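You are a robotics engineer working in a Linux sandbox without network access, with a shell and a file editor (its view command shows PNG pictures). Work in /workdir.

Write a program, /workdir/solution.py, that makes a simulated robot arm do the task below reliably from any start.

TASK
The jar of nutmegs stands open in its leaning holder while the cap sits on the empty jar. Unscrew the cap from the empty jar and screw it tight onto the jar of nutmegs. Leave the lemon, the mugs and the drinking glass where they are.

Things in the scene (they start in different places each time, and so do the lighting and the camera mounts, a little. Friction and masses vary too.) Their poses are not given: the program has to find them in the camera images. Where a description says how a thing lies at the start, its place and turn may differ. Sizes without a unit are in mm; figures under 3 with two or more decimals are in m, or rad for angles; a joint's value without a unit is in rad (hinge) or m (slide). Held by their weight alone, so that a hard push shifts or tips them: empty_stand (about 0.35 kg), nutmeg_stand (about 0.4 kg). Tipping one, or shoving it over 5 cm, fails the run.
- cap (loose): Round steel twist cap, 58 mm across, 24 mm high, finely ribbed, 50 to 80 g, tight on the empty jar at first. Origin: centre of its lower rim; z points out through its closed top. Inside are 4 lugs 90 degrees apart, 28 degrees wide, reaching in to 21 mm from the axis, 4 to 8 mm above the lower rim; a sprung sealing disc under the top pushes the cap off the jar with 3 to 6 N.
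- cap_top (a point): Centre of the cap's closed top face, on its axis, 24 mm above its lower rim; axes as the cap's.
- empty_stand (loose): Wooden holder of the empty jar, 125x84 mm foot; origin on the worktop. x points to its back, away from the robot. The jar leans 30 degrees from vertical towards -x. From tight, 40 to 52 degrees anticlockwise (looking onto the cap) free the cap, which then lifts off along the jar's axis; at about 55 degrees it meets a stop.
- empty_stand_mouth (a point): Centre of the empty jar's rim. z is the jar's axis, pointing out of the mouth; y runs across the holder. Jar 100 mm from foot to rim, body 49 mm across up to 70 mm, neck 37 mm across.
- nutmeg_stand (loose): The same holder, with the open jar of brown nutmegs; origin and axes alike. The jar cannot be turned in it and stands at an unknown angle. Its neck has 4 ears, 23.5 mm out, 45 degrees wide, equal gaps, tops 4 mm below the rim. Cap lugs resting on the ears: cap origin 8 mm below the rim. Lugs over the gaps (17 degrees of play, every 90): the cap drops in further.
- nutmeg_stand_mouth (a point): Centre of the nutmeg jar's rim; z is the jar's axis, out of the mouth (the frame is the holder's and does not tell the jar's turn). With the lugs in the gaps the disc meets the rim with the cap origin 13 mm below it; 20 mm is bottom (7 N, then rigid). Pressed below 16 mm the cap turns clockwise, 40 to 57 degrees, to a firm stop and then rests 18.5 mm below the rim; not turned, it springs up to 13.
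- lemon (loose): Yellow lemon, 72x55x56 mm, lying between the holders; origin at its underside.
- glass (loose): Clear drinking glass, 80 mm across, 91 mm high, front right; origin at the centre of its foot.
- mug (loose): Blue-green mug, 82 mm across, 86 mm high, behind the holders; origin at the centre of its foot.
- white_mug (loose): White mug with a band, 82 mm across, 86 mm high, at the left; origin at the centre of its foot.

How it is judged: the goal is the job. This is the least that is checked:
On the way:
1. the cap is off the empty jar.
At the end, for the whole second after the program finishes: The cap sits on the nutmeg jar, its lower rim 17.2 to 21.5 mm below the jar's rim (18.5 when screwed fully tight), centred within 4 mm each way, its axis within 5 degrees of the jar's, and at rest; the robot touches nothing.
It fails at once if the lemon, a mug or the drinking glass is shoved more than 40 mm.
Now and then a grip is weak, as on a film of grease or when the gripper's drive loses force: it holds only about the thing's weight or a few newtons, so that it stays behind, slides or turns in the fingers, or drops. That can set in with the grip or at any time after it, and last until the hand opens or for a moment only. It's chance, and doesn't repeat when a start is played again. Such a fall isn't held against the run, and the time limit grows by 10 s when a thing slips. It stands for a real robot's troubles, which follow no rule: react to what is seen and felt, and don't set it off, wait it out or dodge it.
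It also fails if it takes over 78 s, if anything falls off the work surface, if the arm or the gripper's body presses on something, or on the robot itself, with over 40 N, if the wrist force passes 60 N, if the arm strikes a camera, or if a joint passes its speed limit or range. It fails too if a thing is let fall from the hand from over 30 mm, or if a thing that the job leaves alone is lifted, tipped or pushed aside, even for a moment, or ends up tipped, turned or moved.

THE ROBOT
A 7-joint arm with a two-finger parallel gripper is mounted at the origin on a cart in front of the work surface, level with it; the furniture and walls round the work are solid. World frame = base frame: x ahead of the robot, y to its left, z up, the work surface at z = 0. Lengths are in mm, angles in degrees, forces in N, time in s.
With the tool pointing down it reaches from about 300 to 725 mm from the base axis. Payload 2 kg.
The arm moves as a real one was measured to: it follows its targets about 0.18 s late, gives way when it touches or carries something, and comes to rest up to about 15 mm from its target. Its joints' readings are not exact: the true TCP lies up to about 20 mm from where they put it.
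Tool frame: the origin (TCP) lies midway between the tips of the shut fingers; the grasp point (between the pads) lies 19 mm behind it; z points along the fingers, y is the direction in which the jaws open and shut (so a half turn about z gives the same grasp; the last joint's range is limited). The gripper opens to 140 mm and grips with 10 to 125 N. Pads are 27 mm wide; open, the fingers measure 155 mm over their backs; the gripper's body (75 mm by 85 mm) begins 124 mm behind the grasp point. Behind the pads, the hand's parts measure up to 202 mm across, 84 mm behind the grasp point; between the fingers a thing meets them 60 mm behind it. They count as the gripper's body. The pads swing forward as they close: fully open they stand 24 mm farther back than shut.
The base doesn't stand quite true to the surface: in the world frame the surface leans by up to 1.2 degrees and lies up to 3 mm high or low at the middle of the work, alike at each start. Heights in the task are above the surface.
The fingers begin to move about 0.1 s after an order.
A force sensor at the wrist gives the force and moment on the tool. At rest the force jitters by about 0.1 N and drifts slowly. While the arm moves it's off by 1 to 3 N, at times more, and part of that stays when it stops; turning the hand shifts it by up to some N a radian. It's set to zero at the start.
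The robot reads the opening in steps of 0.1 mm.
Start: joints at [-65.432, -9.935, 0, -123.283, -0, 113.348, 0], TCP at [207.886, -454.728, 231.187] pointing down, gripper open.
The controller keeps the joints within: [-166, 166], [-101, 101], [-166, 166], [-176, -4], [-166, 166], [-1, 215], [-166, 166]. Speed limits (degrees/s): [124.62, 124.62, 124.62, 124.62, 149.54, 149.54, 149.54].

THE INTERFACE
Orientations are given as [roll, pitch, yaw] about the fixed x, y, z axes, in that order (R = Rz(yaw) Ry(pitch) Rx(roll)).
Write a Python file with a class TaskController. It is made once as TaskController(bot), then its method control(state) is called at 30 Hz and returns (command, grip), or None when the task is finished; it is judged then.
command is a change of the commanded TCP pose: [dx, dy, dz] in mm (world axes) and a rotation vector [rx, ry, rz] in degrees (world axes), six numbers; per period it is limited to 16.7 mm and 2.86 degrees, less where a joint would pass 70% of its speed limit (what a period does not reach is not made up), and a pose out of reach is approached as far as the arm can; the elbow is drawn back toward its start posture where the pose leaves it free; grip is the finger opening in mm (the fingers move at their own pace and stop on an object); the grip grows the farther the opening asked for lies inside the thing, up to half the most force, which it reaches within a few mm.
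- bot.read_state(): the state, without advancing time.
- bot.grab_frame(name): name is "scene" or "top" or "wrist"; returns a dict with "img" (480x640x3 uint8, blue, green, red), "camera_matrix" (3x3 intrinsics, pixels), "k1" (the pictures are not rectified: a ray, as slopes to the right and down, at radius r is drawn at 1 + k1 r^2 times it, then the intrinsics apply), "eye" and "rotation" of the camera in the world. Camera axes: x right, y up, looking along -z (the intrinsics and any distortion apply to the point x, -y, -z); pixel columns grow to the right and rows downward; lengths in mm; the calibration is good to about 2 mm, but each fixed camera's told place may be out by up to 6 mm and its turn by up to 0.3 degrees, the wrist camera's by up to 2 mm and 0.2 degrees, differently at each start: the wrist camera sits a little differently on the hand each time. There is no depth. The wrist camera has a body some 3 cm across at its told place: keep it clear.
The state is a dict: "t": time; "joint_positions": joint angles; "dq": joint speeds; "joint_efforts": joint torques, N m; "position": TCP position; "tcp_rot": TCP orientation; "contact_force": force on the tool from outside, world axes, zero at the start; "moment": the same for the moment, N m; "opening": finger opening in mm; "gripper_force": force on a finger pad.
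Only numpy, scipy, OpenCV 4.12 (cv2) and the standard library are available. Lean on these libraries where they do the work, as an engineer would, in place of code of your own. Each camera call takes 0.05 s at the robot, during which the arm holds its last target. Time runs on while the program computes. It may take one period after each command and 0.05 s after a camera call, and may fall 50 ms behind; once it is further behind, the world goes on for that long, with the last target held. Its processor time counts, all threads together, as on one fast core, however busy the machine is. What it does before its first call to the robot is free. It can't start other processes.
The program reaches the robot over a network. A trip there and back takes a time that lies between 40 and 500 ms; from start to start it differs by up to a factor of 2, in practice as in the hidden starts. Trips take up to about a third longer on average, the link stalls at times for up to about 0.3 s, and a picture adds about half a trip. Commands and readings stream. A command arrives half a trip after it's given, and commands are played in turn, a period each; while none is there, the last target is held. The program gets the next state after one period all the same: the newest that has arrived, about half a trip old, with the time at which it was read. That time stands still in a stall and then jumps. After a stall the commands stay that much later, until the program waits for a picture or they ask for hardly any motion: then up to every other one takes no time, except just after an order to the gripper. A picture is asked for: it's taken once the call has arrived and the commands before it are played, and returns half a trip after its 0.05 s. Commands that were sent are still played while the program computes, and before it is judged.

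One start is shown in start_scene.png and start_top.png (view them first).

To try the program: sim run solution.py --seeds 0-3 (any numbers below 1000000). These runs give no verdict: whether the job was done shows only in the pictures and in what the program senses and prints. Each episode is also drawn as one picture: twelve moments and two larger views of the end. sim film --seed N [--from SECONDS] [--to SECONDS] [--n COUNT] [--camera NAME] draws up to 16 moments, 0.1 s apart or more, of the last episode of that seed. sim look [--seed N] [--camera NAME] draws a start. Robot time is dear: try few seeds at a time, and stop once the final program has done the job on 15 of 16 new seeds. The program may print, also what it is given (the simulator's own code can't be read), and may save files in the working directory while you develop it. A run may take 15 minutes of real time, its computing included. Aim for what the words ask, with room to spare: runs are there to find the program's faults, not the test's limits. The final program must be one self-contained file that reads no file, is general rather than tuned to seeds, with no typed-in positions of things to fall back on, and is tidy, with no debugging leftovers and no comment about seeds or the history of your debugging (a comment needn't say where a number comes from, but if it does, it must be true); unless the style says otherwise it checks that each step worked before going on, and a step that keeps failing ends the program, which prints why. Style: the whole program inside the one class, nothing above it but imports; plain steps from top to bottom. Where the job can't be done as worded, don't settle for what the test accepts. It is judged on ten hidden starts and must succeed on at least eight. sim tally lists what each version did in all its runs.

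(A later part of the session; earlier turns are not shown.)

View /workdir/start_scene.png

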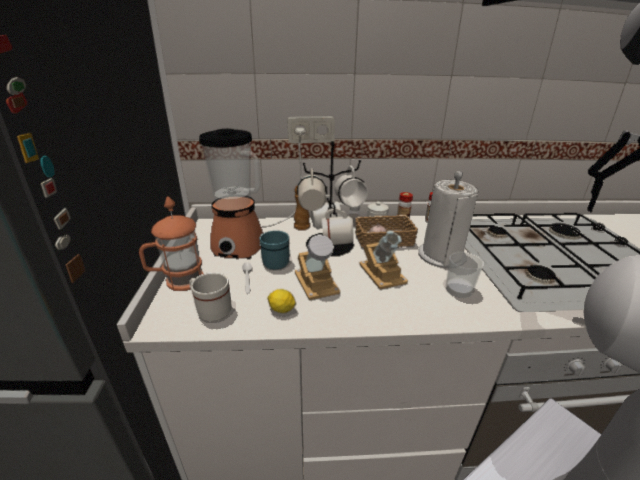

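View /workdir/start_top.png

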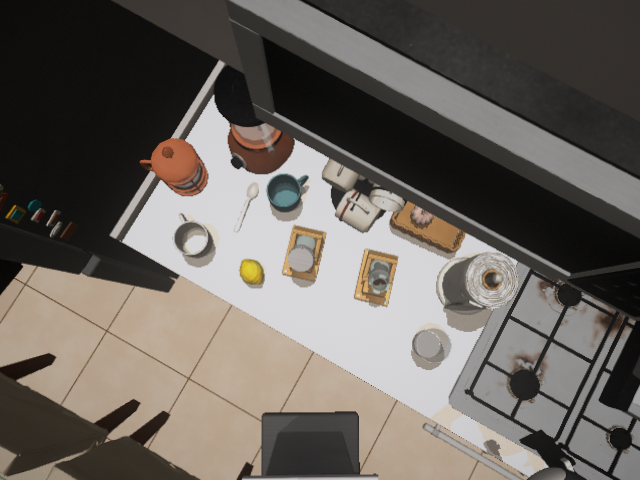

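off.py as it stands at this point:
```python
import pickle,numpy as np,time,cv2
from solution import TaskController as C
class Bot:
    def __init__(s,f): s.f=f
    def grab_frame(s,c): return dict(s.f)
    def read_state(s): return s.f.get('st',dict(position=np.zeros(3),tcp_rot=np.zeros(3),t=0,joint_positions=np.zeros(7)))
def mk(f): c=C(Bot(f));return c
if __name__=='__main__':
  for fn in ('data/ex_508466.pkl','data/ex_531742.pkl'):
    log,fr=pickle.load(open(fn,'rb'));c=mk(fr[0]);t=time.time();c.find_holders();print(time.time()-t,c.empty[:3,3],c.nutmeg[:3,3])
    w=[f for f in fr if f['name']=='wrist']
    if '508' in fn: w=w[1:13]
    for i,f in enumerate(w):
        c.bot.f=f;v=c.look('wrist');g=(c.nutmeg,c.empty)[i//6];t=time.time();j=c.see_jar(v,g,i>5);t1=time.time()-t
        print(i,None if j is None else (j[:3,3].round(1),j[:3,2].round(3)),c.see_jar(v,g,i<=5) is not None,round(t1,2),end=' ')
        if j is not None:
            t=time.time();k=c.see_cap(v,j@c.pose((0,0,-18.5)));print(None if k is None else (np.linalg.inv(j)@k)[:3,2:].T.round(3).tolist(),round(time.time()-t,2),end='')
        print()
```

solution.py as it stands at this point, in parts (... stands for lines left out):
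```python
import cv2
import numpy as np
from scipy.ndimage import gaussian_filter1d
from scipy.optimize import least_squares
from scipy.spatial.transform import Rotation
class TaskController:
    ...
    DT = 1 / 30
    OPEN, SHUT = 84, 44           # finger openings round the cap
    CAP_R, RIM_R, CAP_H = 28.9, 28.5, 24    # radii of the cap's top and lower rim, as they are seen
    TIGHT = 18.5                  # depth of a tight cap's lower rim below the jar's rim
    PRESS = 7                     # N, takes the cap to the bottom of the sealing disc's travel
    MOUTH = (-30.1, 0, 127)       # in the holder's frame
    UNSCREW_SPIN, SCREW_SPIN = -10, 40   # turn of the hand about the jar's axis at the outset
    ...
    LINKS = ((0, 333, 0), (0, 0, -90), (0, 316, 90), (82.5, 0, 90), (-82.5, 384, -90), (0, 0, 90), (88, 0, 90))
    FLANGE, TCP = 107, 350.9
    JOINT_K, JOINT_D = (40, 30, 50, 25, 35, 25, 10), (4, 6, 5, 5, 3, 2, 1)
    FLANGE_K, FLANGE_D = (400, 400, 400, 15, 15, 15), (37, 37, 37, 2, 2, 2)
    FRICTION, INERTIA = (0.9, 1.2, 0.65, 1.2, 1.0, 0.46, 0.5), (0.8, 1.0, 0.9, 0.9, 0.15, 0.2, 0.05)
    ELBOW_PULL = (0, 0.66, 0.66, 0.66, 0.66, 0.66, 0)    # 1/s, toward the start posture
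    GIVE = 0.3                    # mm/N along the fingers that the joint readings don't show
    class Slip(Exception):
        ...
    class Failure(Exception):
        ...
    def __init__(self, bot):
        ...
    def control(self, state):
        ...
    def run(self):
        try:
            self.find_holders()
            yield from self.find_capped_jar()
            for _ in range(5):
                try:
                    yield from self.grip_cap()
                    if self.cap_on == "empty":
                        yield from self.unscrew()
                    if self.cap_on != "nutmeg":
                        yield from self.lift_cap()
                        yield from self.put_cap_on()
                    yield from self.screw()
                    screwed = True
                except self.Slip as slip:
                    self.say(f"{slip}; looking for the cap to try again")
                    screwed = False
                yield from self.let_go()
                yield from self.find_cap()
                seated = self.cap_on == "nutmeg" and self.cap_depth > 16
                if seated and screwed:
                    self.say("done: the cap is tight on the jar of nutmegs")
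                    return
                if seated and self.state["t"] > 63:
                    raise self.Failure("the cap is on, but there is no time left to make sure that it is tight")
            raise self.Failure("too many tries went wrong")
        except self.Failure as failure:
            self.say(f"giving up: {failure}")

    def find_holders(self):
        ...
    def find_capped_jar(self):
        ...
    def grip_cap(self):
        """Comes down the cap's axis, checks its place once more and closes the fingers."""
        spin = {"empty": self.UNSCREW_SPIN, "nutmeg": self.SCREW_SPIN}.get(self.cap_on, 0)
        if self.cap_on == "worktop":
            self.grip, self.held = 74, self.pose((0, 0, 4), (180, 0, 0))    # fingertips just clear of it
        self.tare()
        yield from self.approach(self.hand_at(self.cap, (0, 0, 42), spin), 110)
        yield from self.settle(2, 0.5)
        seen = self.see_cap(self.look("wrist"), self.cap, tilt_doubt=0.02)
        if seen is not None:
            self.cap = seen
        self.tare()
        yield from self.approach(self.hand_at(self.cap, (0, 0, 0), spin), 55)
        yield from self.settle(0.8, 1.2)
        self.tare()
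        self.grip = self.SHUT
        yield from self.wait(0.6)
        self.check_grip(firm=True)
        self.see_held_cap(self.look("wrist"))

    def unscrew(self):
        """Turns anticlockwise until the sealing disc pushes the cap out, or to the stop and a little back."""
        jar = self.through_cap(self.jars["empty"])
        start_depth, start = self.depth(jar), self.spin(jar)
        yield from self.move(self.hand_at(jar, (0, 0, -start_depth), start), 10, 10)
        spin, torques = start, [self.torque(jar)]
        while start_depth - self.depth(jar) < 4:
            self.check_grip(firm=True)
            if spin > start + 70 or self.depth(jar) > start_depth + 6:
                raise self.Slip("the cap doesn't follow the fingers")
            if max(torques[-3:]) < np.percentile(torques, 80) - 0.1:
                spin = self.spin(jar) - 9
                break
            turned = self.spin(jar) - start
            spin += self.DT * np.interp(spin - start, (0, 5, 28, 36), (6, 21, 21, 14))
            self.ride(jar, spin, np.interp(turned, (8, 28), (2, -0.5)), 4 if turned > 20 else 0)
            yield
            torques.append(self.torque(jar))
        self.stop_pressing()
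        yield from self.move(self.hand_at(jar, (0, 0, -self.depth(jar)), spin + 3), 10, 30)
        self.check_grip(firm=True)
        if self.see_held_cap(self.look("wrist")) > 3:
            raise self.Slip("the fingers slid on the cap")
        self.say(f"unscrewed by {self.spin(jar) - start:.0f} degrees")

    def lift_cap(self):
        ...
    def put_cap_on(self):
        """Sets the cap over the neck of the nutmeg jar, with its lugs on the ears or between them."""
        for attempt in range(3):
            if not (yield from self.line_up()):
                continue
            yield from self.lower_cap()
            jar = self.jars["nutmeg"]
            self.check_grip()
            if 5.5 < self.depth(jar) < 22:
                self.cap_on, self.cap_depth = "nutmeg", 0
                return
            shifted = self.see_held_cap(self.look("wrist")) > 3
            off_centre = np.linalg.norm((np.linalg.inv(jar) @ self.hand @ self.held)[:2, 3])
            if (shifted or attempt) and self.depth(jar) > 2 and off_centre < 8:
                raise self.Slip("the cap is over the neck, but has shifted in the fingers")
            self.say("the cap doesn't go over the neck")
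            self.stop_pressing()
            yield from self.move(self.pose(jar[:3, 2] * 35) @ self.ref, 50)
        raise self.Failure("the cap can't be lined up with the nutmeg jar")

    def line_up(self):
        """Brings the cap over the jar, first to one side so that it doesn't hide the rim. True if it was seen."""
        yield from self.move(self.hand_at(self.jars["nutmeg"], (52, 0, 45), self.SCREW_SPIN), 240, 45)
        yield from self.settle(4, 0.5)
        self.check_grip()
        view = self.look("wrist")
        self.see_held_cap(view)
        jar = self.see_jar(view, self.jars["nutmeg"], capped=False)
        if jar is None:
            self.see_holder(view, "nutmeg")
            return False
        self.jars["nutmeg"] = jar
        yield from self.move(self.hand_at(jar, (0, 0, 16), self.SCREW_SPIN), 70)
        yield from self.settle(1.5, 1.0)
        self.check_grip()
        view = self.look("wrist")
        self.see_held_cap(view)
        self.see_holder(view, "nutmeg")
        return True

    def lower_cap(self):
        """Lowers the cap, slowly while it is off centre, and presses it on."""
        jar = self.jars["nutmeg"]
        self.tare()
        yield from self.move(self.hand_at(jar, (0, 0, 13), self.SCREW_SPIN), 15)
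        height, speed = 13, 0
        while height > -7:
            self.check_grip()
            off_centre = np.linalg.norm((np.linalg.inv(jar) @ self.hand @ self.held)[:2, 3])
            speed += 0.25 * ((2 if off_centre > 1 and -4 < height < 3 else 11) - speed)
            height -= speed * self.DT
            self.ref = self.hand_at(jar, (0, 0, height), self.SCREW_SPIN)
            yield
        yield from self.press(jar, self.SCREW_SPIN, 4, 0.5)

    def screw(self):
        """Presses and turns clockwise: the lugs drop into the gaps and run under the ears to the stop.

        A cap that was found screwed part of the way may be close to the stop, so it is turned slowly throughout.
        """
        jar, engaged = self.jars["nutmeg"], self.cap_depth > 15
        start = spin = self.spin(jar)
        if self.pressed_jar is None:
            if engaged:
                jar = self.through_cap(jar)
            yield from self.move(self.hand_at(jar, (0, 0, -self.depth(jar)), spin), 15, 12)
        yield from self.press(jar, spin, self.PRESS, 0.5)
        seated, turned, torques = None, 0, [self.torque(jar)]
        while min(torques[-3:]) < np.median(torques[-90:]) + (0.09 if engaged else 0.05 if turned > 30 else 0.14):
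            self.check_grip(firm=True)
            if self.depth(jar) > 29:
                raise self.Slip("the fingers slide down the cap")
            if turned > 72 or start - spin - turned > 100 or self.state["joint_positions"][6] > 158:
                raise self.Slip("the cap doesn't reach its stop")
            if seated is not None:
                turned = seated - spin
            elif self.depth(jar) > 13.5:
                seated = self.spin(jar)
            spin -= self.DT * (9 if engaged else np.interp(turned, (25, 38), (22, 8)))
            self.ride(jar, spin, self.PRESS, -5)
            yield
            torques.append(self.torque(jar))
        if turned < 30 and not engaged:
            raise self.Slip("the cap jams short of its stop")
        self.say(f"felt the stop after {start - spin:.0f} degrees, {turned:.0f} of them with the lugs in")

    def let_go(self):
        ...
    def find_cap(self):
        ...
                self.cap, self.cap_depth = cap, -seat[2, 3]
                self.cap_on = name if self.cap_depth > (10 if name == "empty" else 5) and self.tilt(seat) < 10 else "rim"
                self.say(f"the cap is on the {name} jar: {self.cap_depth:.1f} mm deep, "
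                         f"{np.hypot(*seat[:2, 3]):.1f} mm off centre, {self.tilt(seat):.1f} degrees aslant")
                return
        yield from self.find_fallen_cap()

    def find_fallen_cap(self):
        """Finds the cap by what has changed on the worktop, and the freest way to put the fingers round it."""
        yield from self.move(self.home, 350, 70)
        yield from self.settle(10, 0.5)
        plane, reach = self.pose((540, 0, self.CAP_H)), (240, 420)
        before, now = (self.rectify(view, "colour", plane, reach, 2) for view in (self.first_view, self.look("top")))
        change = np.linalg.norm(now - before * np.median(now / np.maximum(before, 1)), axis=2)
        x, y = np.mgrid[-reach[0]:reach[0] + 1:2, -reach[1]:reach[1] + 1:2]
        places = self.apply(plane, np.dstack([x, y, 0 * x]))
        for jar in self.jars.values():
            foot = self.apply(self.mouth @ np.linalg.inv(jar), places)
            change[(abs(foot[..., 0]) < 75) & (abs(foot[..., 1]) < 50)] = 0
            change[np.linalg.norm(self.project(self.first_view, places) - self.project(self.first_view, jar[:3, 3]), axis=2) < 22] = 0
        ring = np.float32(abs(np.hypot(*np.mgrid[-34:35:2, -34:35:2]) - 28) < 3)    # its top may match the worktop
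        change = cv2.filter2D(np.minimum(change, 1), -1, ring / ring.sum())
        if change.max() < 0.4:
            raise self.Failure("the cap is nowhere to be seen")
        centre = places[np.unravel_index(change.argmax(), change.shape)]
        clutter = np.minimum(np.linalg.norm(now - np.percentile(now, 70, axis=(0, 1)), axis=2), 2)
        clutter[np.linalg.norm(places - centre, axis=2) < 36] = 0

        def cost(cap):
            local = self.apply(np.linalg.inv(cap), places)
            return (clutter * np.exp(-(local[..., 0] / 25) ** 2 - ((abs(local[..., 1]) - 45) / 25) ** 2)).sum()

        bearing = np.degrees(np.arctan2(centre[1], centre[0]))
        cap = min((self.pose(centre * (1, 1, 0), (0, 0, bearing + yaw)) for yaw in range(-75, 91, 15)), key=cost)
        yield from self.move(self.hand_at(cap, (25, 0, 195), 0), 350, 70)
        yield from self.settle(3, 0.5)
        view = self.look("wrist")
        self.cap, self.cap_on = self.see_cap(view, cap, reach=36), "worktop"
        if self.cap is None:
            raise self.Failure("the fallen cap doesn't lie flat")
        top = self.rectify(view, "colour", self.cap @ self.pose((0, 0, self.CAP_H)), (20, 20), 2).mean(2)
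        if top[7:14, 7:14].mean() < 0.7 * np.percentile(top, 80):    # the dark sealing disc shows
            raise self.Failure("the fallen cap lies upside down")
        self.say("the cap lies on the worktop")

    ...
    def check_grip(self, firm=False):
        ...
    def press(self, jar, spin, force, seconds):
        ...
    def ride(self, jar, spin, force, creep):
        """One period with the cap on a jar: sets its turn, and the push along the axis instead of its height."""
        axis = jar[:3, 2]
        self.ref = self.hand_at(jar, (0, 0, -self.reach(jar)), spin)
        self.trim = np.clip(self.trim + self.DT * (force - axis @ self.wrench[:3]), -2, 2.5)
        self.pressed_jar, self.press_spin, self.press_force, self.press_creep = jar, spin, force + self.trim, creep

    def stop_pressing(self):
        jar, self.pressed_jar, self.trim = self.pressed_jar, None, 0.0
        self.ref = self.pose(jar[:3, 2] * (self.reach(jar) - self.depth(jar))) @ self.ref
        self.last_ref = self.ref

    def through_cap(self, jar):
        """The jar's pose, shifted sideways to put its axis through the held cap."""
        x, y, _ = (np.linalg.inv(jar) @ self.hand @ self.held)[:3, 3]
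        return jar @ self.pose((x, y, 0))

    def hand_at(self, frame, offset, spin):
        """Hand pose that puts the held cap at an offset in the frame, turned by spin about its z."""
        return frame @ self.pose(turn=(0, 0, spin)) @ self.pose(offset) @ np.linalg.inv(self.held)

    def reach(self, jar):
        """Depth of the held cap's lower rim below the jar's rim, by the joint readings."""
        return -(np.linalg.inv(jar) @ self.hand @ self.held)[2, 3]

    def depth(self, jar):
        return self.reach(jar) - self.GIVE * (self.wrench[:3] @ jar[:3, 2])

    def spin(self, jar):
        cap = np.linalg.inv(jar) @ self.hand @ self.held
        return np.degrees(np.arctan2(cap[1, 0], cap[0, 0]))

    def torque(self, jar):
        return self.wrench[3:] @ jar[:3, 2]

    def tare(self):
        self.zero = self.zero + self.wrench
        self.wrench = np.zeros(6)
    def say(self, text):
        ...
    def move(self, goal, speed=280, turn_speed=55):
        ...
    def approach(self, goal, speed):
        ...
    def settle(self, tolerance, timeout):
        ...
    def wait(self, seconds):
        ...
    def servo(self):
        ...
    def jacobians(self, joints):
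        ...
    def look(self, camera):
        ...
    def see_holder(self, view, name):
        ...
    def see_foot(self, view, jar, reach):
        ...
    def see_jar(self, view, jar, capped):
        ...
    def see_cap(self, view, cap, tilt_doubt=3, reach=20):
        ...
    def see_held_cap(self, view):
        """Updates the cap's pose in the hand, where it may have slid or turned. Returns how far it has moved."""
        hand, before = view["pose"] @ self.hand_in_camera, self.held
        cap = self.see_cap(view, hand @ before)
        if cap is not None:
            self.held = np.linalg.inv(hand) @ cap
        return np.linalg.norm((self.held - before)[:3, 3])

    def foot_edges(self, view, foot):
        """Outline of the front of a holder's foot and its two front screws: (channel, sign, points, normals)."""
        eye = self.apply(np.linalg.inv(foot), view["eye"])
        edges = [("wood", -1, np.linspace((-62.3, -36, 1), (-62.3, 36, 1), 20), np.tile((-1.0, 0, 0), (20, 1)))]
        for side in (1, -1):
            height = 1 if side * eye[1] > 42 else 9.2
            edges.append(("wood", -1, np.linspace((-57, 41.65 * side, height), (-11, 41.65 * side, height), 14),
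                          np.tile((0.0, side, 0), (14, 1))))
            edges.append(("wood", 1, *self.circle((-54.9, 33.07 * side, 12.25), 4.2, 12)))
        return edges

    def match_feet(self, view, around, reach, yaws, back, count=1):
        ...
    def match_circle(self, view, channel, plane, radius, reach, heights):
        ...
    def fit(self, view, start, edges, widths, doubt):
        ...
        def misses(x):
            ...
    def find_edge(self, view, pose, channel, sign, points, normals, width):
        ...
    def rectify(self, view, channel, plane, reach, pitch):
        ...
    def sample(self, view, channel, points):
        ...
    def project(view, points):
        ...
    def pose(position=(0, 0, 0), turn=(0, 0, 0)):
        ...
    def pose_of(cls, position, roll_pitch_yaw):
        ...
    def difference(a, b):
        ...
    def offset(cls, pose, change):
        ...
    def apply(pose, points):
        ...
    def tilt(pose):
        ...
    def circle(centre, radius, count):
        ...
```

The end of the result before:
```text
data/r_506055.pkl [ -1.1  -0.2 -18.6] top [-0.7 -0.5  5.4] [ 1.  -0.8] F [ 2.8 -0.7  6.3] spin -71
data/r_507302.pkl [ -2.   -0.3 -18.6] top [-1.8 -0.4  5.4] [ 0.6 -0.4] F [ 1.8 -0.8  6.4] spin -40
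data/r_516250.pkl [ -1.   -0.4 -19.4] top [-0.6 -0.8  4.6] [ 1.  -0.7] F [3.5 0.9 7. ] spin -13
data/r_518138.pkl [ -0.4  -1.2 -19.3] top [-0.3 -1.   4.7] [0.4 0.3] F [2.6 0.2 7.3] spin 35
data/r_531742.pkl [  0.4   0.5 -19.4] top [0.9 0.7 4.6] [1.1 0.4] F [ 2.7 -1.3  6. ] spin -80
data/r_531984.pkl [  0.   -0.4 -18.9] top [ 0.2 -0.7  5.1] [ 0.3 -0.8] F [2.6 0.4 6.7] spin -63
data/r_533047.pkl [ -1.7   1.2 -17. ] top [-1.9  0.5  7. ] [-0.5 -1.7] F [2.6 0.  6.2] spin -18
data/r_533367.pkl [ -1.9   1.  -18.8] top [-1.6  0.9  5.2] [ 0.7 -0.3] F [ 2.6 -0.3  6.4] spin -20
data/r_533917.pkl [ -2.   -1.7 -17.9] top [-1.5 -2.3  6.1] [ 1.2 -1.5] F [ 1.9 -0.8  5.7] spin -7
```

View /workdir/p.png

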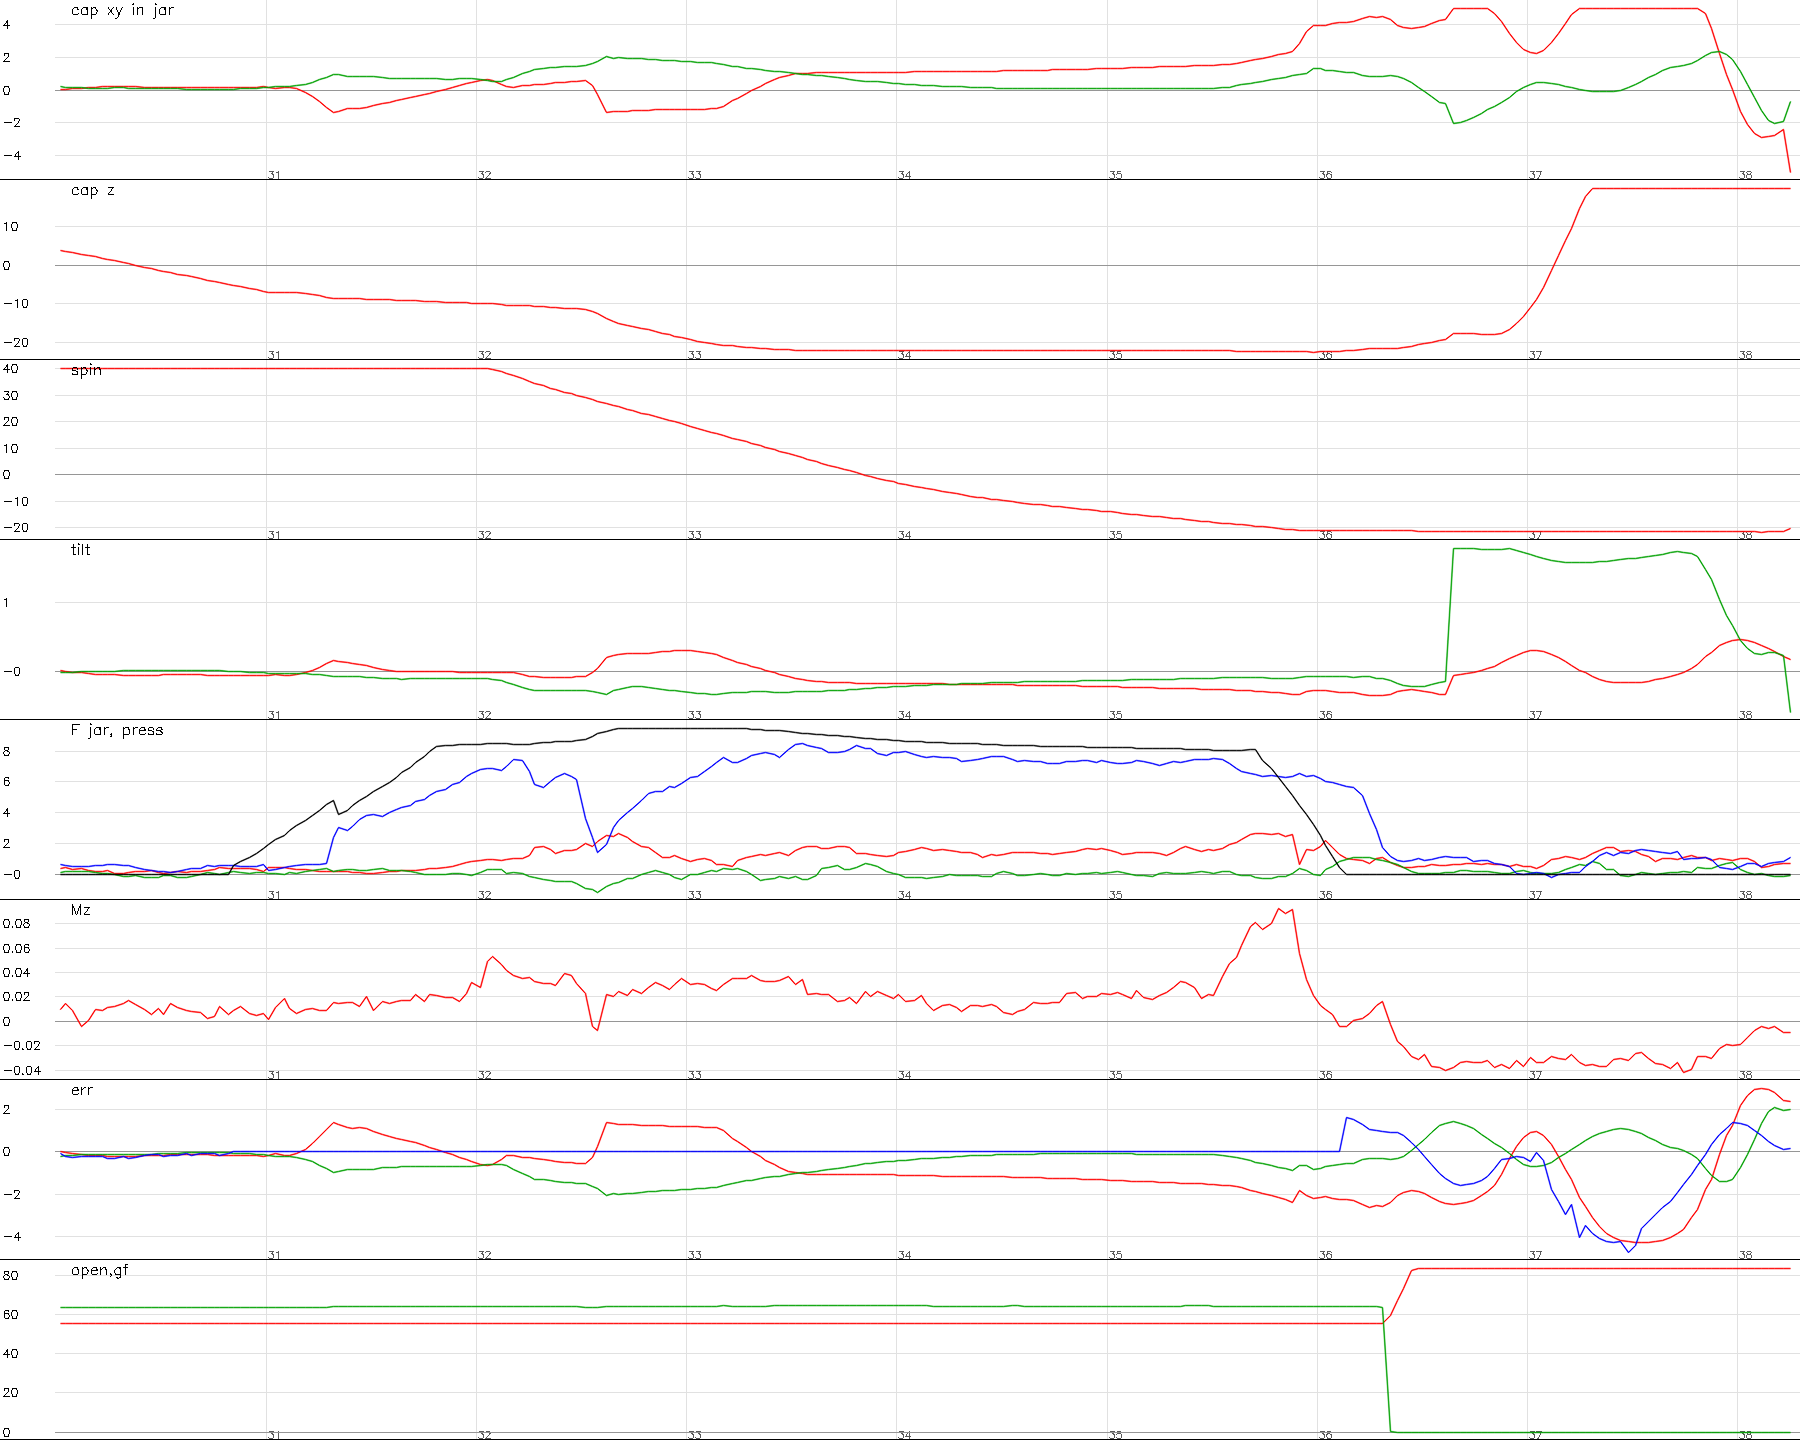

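```bash
cd /workdir; python3 - <<'E'
s=open('solution.py').read()
def rep(a,b):
    global s
    assert a in s,a
    s=s.replace(a,b)
def span(a,b,new):
    global s
    s=s[:s.index(a)]+new+s[s.index(b):]
rep('''        self.say(f"felt the stop''','''        for _ in range(0 if engaged else 15):    # one lug meets its stop first; a little more brings up the others
            spin -= 8 * self.DT
            self.ride(jar, spin, self.PRESS, -5)
            yield
        self.say(f"felt the stop''')
rep('''            self.stop_pressing()
        self.grip = self.OPEN
''','''            self.stop_pressing()
            yield from self.wait(0.2)
        self.grip = self.OPEN
''')
rep("self.cap_depth > 16\n","self.cap_depth > self.ENGAGED\n")
rep("self.cap_depth > 15\n","self.cap_depth > self.ENGAGED\n")
rep("    PRESS = ","    ENGAGED = 15.3                # a released cap seen deeper than this has its lugs under the ears\n    PRESS = ")
rep("        except self.Failure as failure:","        except (self.Failure, self.Slip) as failure:")
rep("        for attempt in range(3):\n            if not (yield from self.line_up()):","        for _ in range(3):\n            if not (yield from self.line_up()):")
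rep('''            shifted = self.see_held_cap(self.look("wrist")) > 3
            off_centre = np.linalg.norm((np.linalg.inv(jar) @ self.hand @ self.held)[:2, 3])
            if (shifted or attempt) and self.depth(jar) > 2 and off_centre < 8:
''','''            self.see_held_cap(self.look("wrist"))
            if self.depth(jar) > 6.5 and np.linalg.norm(self.seat(jar)[:2, 3]) < 5:
''')
rep("off_centre = np.linalg.norm((np.linalg.inv(jar) @ self.hand @ self.held)[:2, 3])","off_centre = np.linalg.norm(self.seat(jar)[:2, 3])")
rep("x, y, _ = (np.linalg.inv(jar) @ self.hand @ self.held)[:3, 3]","x, y, _ = self.seat(jar)[:3, 3]")
span("    def reach(self","    def torque(",'''    def seat(self, jar):
        """The held cap's pose in the jar's frame, by the joint readings."""
        return np.linalg.inv(jar) @ self.hand @ self.held

    def depth(self, jar):
        """Of the held cap's lower rim below the jar's rim."""
        return -self.seat(jar)[2, 3] - self.GIVE * (self.wrench[:3] @ jar[:3, 2])

    def spin(self, jar):
        seat = self.seat(jar)
        return np.degrees(np.arctan2(seat[1, 0], seat[0, 0]))

''')
rep("(0, 0, -self.reach(jar))","(0, 0, self.seat(jar)[2, 3])")
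rep("self.pose(jar[:3, 2] * (self.reach(jar) - self.depth(jar))) @ self.ref","self.hand_at(jar, (0, 0, -self.depth(jar)), self.press_spin)")
span("    def find_fallen_cap(","        view = self.look(\"wrist\")\n        self.cap, self.cap_on = self.see_cap(view, cap, reach=36)",'''    def find_fallen_cap(self):
        """Finds the cap on the worktop, from afar and then from close by, and checks that it lies top up."""
        self.grip = 140
        yield from self.move(self.home, 350, 70)
        yield from self.settle(10, 0.5)
        cap = self.see_fallen_cap(self.look("top"))
        if cap is None:
            raise self.Failure("the cap is nowhere to be seen")
        self.grip = self.OPEN
        self.tare()
        yield from self.approach(self.hand_at(cap, (25, 0, 195), 0), 200)
        yield from self.settle(3, 0.5)
''')
rep('''    def foot_edges(''','''    def see_fallen_cap(self, view):
        """A ring that is new on the bare worktop, as a pose turned to leave the fingers most room. None if there is none."""
        plane, reach = self.pose((560, 0, self.CAP_H)), (200, 340)
        x, y = np.mgrid[-reach[0]:reach[0] + 1:2, -reach[1]:reach[1] + 1:2]
        places = self.apply(plane, np.dstack([x, y, 0 * x]))
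        before, now = (self.rectify(each, "colour", plane, reach, 2) for each in (self.first_view, view))
        clutter = np.minimum(np.linalg.norm(before - np.percentile(before, 70, axis=(0, 1)), axis=2), 2)
        change = np.linalg.norm(now - before * np.median(now / np.maximum(before, 1)), axis=2) * (clutter < 1.5)
        for jar in self.jars.values():
            change[np.linalg.norm(self.project(view, places) - self.project(view, jar[:3, 3]), axis=2) < 22] = 0
        ring = np.float32(abs(np.hypot(*np.mgrid[-34:35:2, -34:35:2]) - 28) < 3)    # its top may match the worktop
        change = cv2.filter2D(np.minimum(change, 1), -1, ring / ring.sum())
        if change.max() < 0.4:
            return None
        centre = places[np.unravel_index(change.argmax(), change.shape)]

        def crowding(cap):
            local = self.apply(np.linalg.inv(cap), places)
            return (clutter * np.exp(-(local[..., 0] / 25) ** 2 - ((abs(local[..., 1]) - 45) / 25) ** 2)).sum()

        bearing = np.degrees(np.arctan2(centre[1], centre[0]))
        return min((self.pose(centre * (1, 1, 0), (0, 0, bearing + yaw)) for yaw in range(-75, 91, 15)), key=crowding)

    def foot_edges(''')
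open('solution.py','w').write(s)
E
cat > off4.py <<'E'
from off import *
for fn in ('data/r_516250.pkl','data/r_521094.pkl'):
    L,V,F=pickle.load(open(fn,'rb'));c=mk(V[0]);c.first_view=c.look('top');c.bot.f=[v for v in V if v['name']=='top'][-1];c.jars=dict(a=L[-1]['empty'],b=L[-1]['nut'])
    print(c.see_fallen_cap(c.look('top')))
E
python3 off4.py; sed -n 1,400p solution.py
```

```text
[[ 9.64958891e-01  2.62401102e-01  0.00000000e+00  4.56000000e+02]
 [-2.62401102e-01  9.64958891e-01  0.00000000e+00 -1.24000000e+02]
 [ 0.00000000e+00  0.00000000e+00  1.00000000e+00  0.00000000e+00]
 [ 0.00000000e+00  0.00000000e+00  0.00000000e+00  1.00000000e+00]]
None
import cv2
import numpy as np
from scipy.ndimage import gaussian_filter1d
from scipy.optimize import least_squares
from scipy.spatial.transform import Rotation


class TaskController:
    """Moves the twist cap from the empty jar to the jar of nutmegs.

    run() holds the steps. Each step is a generator that sets the wanted hand pose (self.ref)
    and yields once a period; servo() turns that into the command. Poses are 4x4 matrices in
    mm and degrees. A jar's pose is its mouth's, the cap's is its lower rim's, z outward.
    """

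    DT = 1 / 30
    OPEN, SHUT = 84, 44           # finger openings round the cap
    CAP_R, RIM_R, CAP_H = 28.9, 28.5, 24    # radii of the cap's top and lower rim, as they are seen
    TIGHT = 18.5                  # depth of a tight cap's lower rim below the jar's rim
    ENGAGED = 15.3                # a released cap seen deeper than this has its lugs under the ears
    PRESS = 7                     # N, takes the cap to the bottom of the sealing disc's travel
    MOUTH = (-30.1, 0, 127)       # in the holder's frame
    UNSCREW_SPIN, SCREW_SPIN = -10, 40   # turn of the hand about the jar's axis at the outset

    # The arm: link table (a, d, alpha), and the springs, dampers and friction it moves with (SI).
    LINKS = ((0, 333, 0), (0, 0, -90), (0, 316, 90), (82.5, 0, 90), (-82.5, 384, -90), (0, 0, 90), (88, 0, 90))
    FLANGE, TCP = 107, 350.9
    JOINT_K, JOINT_D = (40, 30, 50, 25, 35, 25, 10), (4, 6, 5, 5, 3, 2, 1)
    FLANGE_K, FLANGE_D = (400, 400, 400, 15, 15, 15), (37, 37, 37, 2, 2, 2)
    FRICTION, INERTIA = (0.9, 1.2, 0.65, 1.2, 1.0, 0.46, 0.5), (0.8, 1.0, 0.9, 0.9, 0.15, 0.2, 0.05)
    ELBOW_PULL = (0, 0.66, 0.66, 0.66, 0.66, 0.66, 0)    # 1/s, toward the start posture
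    GIVE = 0.3                    # mm/N along the fingers that the joint readings don't show

    class Slip(Exception):
        """A step went wrong while the cap may be let go or is gone already; it is tried again."""

    class Failure(Exception):
        """A step kept failing; the program ends."""

    def __init__(self, bot):
        self.bot = bot
        self.state = bot.read_state()
        self.hand = self.pose_of(self.state["position"], self.state["tcp_rot"])
        self.posture = np.array(self.state["joint_positions"])
        self.home = self.ref = self.last_ref = self.sent = self.hand
        self.under_way = [np.zeros(6)] * 5    # steps of the reference that the readings can't show yet
        self.lag, self.bias, self.error = np.zeros(6), np.zeros(6), np.zeros(6)
        self.sliding = np.zeros(7)            # direction in which each joint is to slide
        self.pressed_jar = None               # the jar along whose axis the hand sets a force, not a height
        self.press_spin = self.press_force = self.press_creep = self.trim = 0.0
        self.zero = np.zeros(6)
        self.wrench = np.zeros(6)
        self.stale = 0
        self.grip = self.OPEN
        self.grasp = self.pose((0, 0, -7), (180, 0, 0))   # the cap in the hand, as aimed for
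        self.held = self.grasp                            # the cap in the hand, as seen
        self.mouth = self.pose(self.MOUTH, (0, -30, 0))
        self.steps = self.run()

    def control(self, state):
        self.stale = self.stale + 1 if state["t"] <= self.state["t"] else 0
        self.state = state
        if self.stale > 1:    # the link has stalled: don't move blind
            return np.zeros(6), self.grip
        self.hand = self.pose_of(state["position"], state["tcp_rot"])
        self.wrench += 0.5 * (np.r_[state["contact_force"], state["moment"]] - self.zero - self.wrench)
        try:
            next(self.steps)
        except StopIteration:
            return None
        return self.servo(), self.grip

    # ------------------------------------------------------------------ the job

    def run(self):
        try:
            self.find_holders()
            yield from self.find_capped_jar()
            for _ in range(5):
                try:
                    yield from self.grip_cap()
                    if self.cap_on == "empty":
                        yield from self.unscrew()
                    if self.cap_on != "nutmeg":
                        yield from self.lift_cap()
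                        yield from self.put_cap_on()
                    yield from self.screw()
                    screwed = True
                except self.Slip as slip:
                    self.say(f"{slip}; looking for the cap to try again")
                    screwed = False
                yield from self.let_go()
                yield from self.find_cap()
                seated = self.cap_on == "nutmeg" and self.cap_depth > self.ENGAGED
                if seated and screwed:
                    self.say("done: the cap is tight on the jar of nutmegs")
                    return
                if seated and self.state["t"] > 63:
                    raise self.Failure("the cap is on, but there is no time left to make sure that it is tight")
            raise self.Failure("too many tries went wrong")
        except (self.Failure, self.Slip) as failure:
            self.say(f"giving up: {failure}")

    def find_holders(self):
        """Rough poses of both jars from the top camera; the capped one looks plainer."""
        self.first_view = view = self.look("top")
        self.hand_in_camera = np.linalg.inv(self.look("wrist")["pose"]) @ self.hand
        found = self.match_feet(view, self.pose((600, 0, 0)), (250, 450), range(-45, 46, 3), back=62.5, count=2)
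        if found[1][0] < 0.5:
            raise self.Failure("the top camera doesn't show two holders")
        jars = sorted((foot @ self.mouth for _, foot in found),
                      key=lambda jar: self.rectify(view, "colour", jar @ self.pose((0, 0, 5)), (14, 14), 2).std((0, 1)).sum())
        self.jars = dict(zip(("empty", "nutmeg"), jars))

    def find_capped_jar(self):
        """Measures the empty jar from close by and checks that the cap is on it."""
        for spin in (self.UNSCREW_SPIN, self.UNSCREW_SPIN, 15, 15):
            yield from self.move(self.hand_at(self.jars["empty"], (15, 0, 75), spin))
            yield from self.settle(6, 0.4)
            jar = self.see_jar(self.look("wrist"), self.jars["empty"], capped=True)
            if jar is not None:
                self.jars["empty"] = jar
                self.cap, self.cap_on, self.cap_depth = jar @ self.pose((0, 0, -self.TIGHT)), "empty", self.TIGHT
                return
            self.jars = {"empty": self.jars["nutmeg"], "nutmeg": self.jars["empty"]}
        raise self.Failure("neither jar shows the cap")

    def grip_cap(self):
        """Comes down the cap's axis, checks its place once more and closes the fingers."""
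        spin = {"empty": self.UNSCREW_SPIN, "nutmeg": self.SCREW_SPIN}.get(self.cap_on, 0)
        if self.cap_on == "worktop":
            self.grip, self.held = 74, self.pose((0, 0, 4), (180, 0, 0))    # fingertips just clear of it
        self.tare()
        yield from self.approach(self.hand_at(self.cap, (0, 0, 42), spin), 110)
        yield from self.settle(2, 0.5)
        seen = self.see_cap(self.look("wrist"), self.cap, tilt_doubt=0.02)
        if seen is not None:
            self.cap = seen
        self.tare()
        yield from self.approach(self.hand_at(self.cap, (0, 0, 0), spin), 55)
        yield from self.settle(0.8, 1.2)
        self.tare()
        self.grip = self.SHUT
        yield from self.wait(0.6)
        self.check_grip(firm=True)
        self.see_held_cap(self.look("wrist"))

    def unscrew(self):
        """Turns anticlockwise until the sealing disc pushes the cap out, or to the stop and a little back."""
        jar = self.through_cap(self.jars["empty"])
        start_depth, start = self.depth(jar), self.spin(jar)
        yield from self.move(self.hand_at(jar, (0, 0, -start_depth), start), 10, 10)
        spin, torques = start, [self.torque(jar)]
        while start_depth - self.depth(jar) < 4:
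            self.check_grip(firm=True)
            if spin > start + 70 or self.depth(jar) > start_depth + 6:
                raise self.Slip("the cap doesn't follow the fingers")
            if max(torques[-3:]) < np.percentile(torques, 80) - 0.1:
                spin = self.spin(jar) - 9
                break
            turned = self.spin(jar) - start
            spin += self.DT * np.interp(spin - start, (0, 5, 28, 36), (6, 21, 21, 14))
            self.ride(jar, spin, np.interp(turned, (8, 28), (2, -0.5)), 4 if turned > 20 else 0)
            yield
            torques.append(self.torque(jar))
        self.stop_pressing()
        yield from self.move(self.hand_at(jar, (0, 0, -self.depth(jar)), spin + 3), 10, 30)
        self.check_grip(firm=True)
        if self.see_held_cap(self.look("wrist")) > 3:
            raise self.Slip("the fingers slid on the cap")
        self.say(f"unscrewed by {self.spin(jar) - start:.0f} degrees")

    def lift_cap(self):
        """Draws the cap off along its axis, unless it catches and the holder's weight comes with it."""
        self.check_grip(firm=True)
        rest, height, loads = self.ref, 170 if self.cap_on == "worktop" else 50, [0]
        for _ in self.move(self.pose((self.hand @ self.held)[:3, 2] * height) @ rest, min(height, 100)):
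            loads.append(-self.wrench[2])
            if min(loads[-4:]) > 2.6:
                yield from self.move(rest, 40)
                yield from self.wait(0.3)
                raise self.Slip("the cap catches")
            yield
        yield from self.wait(0.15)
        self.check_grip()
        self.say("the cap is lifted off")

    def put_cap_on(self):
        """Sets the cap over the neck of the nutmeg jar, with its lugs on the ears or between them."""
        for _ in range(3):
            if not (yield from self.line_up()):
                continue
            yield from self.lower_cap()
            jar = self.jars["nutmeg"]
            self.check_grip()
            if 5.5 < self.depth(jar) < 22:
                self.cap_on, self.cap_depth = "nutmeg", 0
                return
            self.see_held_cap(self.look("wrist"))
            if self.depth(jar) > 6.5 and np.linalg.norm(self.seat(jar)[:2, 3]) < 5:
                raise self.Slip("the cap is over the neck, but has shifted in the fingers")
            self.say("the cap doesn't go over the neck")
            self.stop_pressing()
            yield from self.move(self.pose(jar[:3, 2] * 35) @ self.ref, 50)
        raise self.Failure("the cap can't be lined up with the nutmeg jar")

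    def line_up(self):
        """Brings the cap over the jar, first to one side so that it doesn't hide the rim. True if it was seen."""
        yield from self.move(self.hand_at(self.jars["nutmeg"], (52, 0, 45), self.SCREW_SPIN), 240, 45)
        yield from self.settle(4, 0.5)
        self.check_grip()
        view = self.look("wrist")
        self.see_held_cap(view)
        jar = self.see_jar(view, self.jars["nutmeg"], capped=False)
        if jar is None:
            self.see_holder(view, "nutmeg")
            return False
        self.jars["nutmeg"] = jar
        yield from self.move(self.hand_at(jar, (0, 0, 16), self.SCREW_SPIN), 70)
        yield from self.settle(1.5, 1.0)
        self.check_grip()
        view = self.look("wrist")
        self.see_held_cap(view)
        self.see_holder(view, "nutmeg")
        return True

    def lower_cap(self):
        """Lowers the cap, slowly while it is off centre, and presses it on."""
        jar = self.jars["nutmeg"]
        self.tare()
        yield from self.move(self.hand_at(jar, (0, 0, 13), self.SCREW_SPIN), 15)
        height, speed = 13, 0
        while height > -7:
            self.check_grip()
            off_centre = np.linalg.norm(self.seat(jar)[:2, 3])
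            speed += 0.25 * ((2 if off_centre > 1 and -4 < height < 3 else 11) - speed)
            height -= speed * self.DT
            self.ref = self.hand_at(jar, (0, 0, height), self.SCREW_SPIN)
            yield
        yield from self.press(jar, self.SCREW_SPIN, 4, 0.5)

    def screw(self):
        """Presses and turns clockwise: the lugs drop into the gaps and run under the ears to the stop.

        A cap that was found screwed part of the way may be close to the stop, so it is turned slowly throughout.
        """
        jar, engaged = self.jars["nutmeg"], self.cap_depth > self.ENGAGED
        start = spin = self.spin(jar)
        if self.pressed_jar is None:
            if engaged:
                jar = self.through_cap(jar)
            yield from self.move(self.hand_at(jar, (0, 0, -self.depth(jar)), spin), 15, 12)
        yield from self.press(jar, spin, self.PRESS, 0.5)
        seated, turned, torques = None, 0, [self.torque(jar)]
        while min(torques[-3:]) < np.median(torques[-90:]) + (0.09 if engaged else 0.05 if turned > 30 else 0.14):
            self.check_grip(firm=True)
            if self.depth(jar) > 29:
                raise self.Slip("the fingers slide down the cap")
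            if turned > 72 or start - spin - turned > 100 or self.state["joint_positions"][6] > 158:
                raise self.Slip("the cap doesn't reach its stop")
            if seated is not None:
                turned = seated - spin
            elif self.depth(jar) > 13.5:
                seated = self.spin(jar)
            spin -= self.DT * (9 if engaged else np.interp(turned, (25, 38), (22, 8)))
            self.ride(jar, spin, self.PRESS, -5)
            yield
            torques.append(self.torque(jar))
        if turned < 30 and not engaged:
            raise self.Slip("the cap jams short of its stop")
        for _ in range(0 if engaged else 15):    # one lug meets its stop first; a little more brings up the others
            spin -= 8 * self.DT
            self.ride(jar, spin, self.PRESS, -5)
            yield
        self.say(f"felt the stop after {start - spin:.0f} degrees, {turned:.0f} of them with the lugs in")

    def let_go(self):
        """Eases off, opens the fingers and draws back along them."""
        if self.pressed_jar is not None:
            yield from self.press(self.through_cap(self.pressed_jar), self.press_spin, 0.5, 0.4)
            self.stop_pressing()
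            yield from self.wait(0.2)
        self.grip = self.OPEN
        yield from self.wait(0.5)
        self.held = self.grasp
        yield from self.move(self.ref @ self.pose((0, 0, -max(65, 185 - self.ref[2, 3]))), 110)

    def find_cap(self):
        """Finds the released cap: on the nearer jar, on the other one, or else on the worktop."""
        near, far = sorted(self.jars, key=lambda name: np.linalg.norm((self.jars[name] - self.hand)[:3, 3]))
        for name, spin in ((near, np.clip(self.spin(self.jars[near]), -25, 25)), (near, 0), (far, 0)):
            yield from self.move(self.hand_at(self.jars[name], (0, 0, 50), spin), 240, 80)
            yield from self.settle(3, 0.3)
            view = self.look("wrist")
            jar = self.see_holder(view, name)
            cap = self.see_cap(view, jar @ self.pose((0, 0, -12)))
            if cap is not None:
                seat = np.linalg.inv(jar) @ cap
                self.cap, self.cap_depth = cap, -seat[2, 3]
                self.cap_on = name if self.cap_depth > (10 if name == "empty" else 5) and self.tilt(seat) < 10 else "rim"
                self.say(f"the cap is on the {name} jar: {self.cap_depth:.1f} mm deep, "
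                         f"{np.hypot(*seat[:2, 3]):.1f} mm off centre, {self.tilt(seat):.1f} degrees aslant")
                return
        yield from self.find_fallen_cap()

    def find_fallen_cap(self):
        """Finds the cap on the worktop, from afar and then from close by, and checks that it lies top up."""
        self.grip = 140
        yield from self.move(self.home, 350, 70)
        yield from self.settle(10, 0.5)
        cap = self.see_fallen_cap(self.look("top"))
        if cap is None:
            raise self.Failure("the cap is nowhere to be seen")
        self.grip = self.OPEN
        self.tare()
        yield from self.approach(self.hand_at(cap, (25, 0, 195), 0), 200)
        yield from self.settle(3, 0.5)
        view = self.look("wrist")
        self.cap, self.cap_on = self.see_cap(view, cap, reach=36), "worktop"
        if self.cap is None:
            raise self.Failure("the fallen cap doesn't lie flat")
        top = self.rectify(view, "colour", self.cap @ self.pose((0, 0, self.CAP_H)), (20, 20), 2).mean(2)
        if top[7:14, 7:14].mean() < 0.7 * np.percentile(top, 80):    # the dark sealing disc shows
            raise self.Failure("the fallen cap lies upside down")
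        self.say("the cap lies on the worktop")

    # ------------------------------------------------------------------ holding and pressing

    def check_grip(self, firm=False):
        if self.state["opening"] < 51:
            raise self.Slip("the cap isn't in the fingers")
        if firm and self.state["gripper_force"] < 15:
            raise self.Slip("the grip is weak")

    def press(self, jar, spin, force, seconds):
        """Brings the push along the jar's axis to the given force."""
        start = self.wrench[:3] @ jar[:3, 2]
        for now in np.linspace(start, force, round(seconds / self.DT)):
            self.ride(jar, spin, now, -5 if force > start else 0)
            yield

    def ride(self, jar, spin, force, creep):
        """One period with the cap on a jar: sets its turn, and the push along the axis instead of its height."""
        axis = jar[:3, 2]
        self.ref = self.hand_at(jar, (0, 0, self.seat(jar)[2, 3]), spin)
        self.trim = np.clip(self.trim + self.DT * (force - axis @ self.wrench[:3]), -2, 2.5)
        self.pressed_jar, self.press_spin, self.press_force, self.press_creep = jar, spin, force + self.trim, creep

    def stop_pressing(self):
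        jar, self.pressed_jar, self.trim = self.pressed_jar, None, 0.0
        self.ref = self.hand_at(jar, (0, 0, -self.depth(jar)), self.press_spin)
        self.last_ref = self.ref

    def through_cap(self, jar):
        """The jar's pose, shifted sideways to put its axis through the held cap."""
        x, y, _ = self.seat(jar)[:3, 3]
        return jar @ self.pose((x, y, 0))

    def hand_at(self, frame, offset, spin):
        """Hand pose that puts the held cap at an offset in the frame, turned by spin about its z."""
        return frame @ self.pose(turn=(0, 0, spin)) @ self.pose(offset) @ np.linalg.inv(self.held)

    def seat(self, jar):
        """The held cap's pose in the jar's frame, by the joint readings."""
        return np.linalg.inv(jar) @ self.hand @ self.held

    def depth(self, jar):
        """Of the held cap's lower rim below the jar's rim."""
        return -self.seat(jar)[2, 3] - self.GIVE * (self.wrench[:3] @ jar[:3, 2])

    def spin(self, jar):
        seat = self.seat(jar)
        return np.degrees(np.arctan2(seat[1, 0], seat[0, 0]))

    def torque(self, jar):
        return self.wrench[3:] @ jar[:3, 2]

    def tare(self):
        self.zero = self.zero + self.wrench
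        self.wrench = np.zeros(6)

    def say(self, text):
        print(f"{self.state['t']:5.1f} s  {text}")

    # ------------------------------------------------------------------ moving

    def move(self, goal, speed=280, turn_speed=55):
        """Straight, smooth move of the reference; the speeds are peaks."""
        start = self.ref
        way = self.difference(goal, start)
        shift, turn = way[:3] * 1000, np.degrees(way[3:])
        duration = max(1.57 * np.linalg.norm(shift) / speed, 1.57 * np.linalg.norm(turn) / turn_speed, 0.4)
        for share in 0.5 - 0.5 * np.cos(np.linspace(0, np.pi, int(duration / self.DT) + 1)[1:]):
            self.ref = self.offset(start, share * way)
            yield

    def approach(self, goal, speed):
        """A move of the open hand that ends at a touch."""
        for _ in self.move(goal, speed):
            if np.linalg.norm(self.wrench[:3]) > 7:
```

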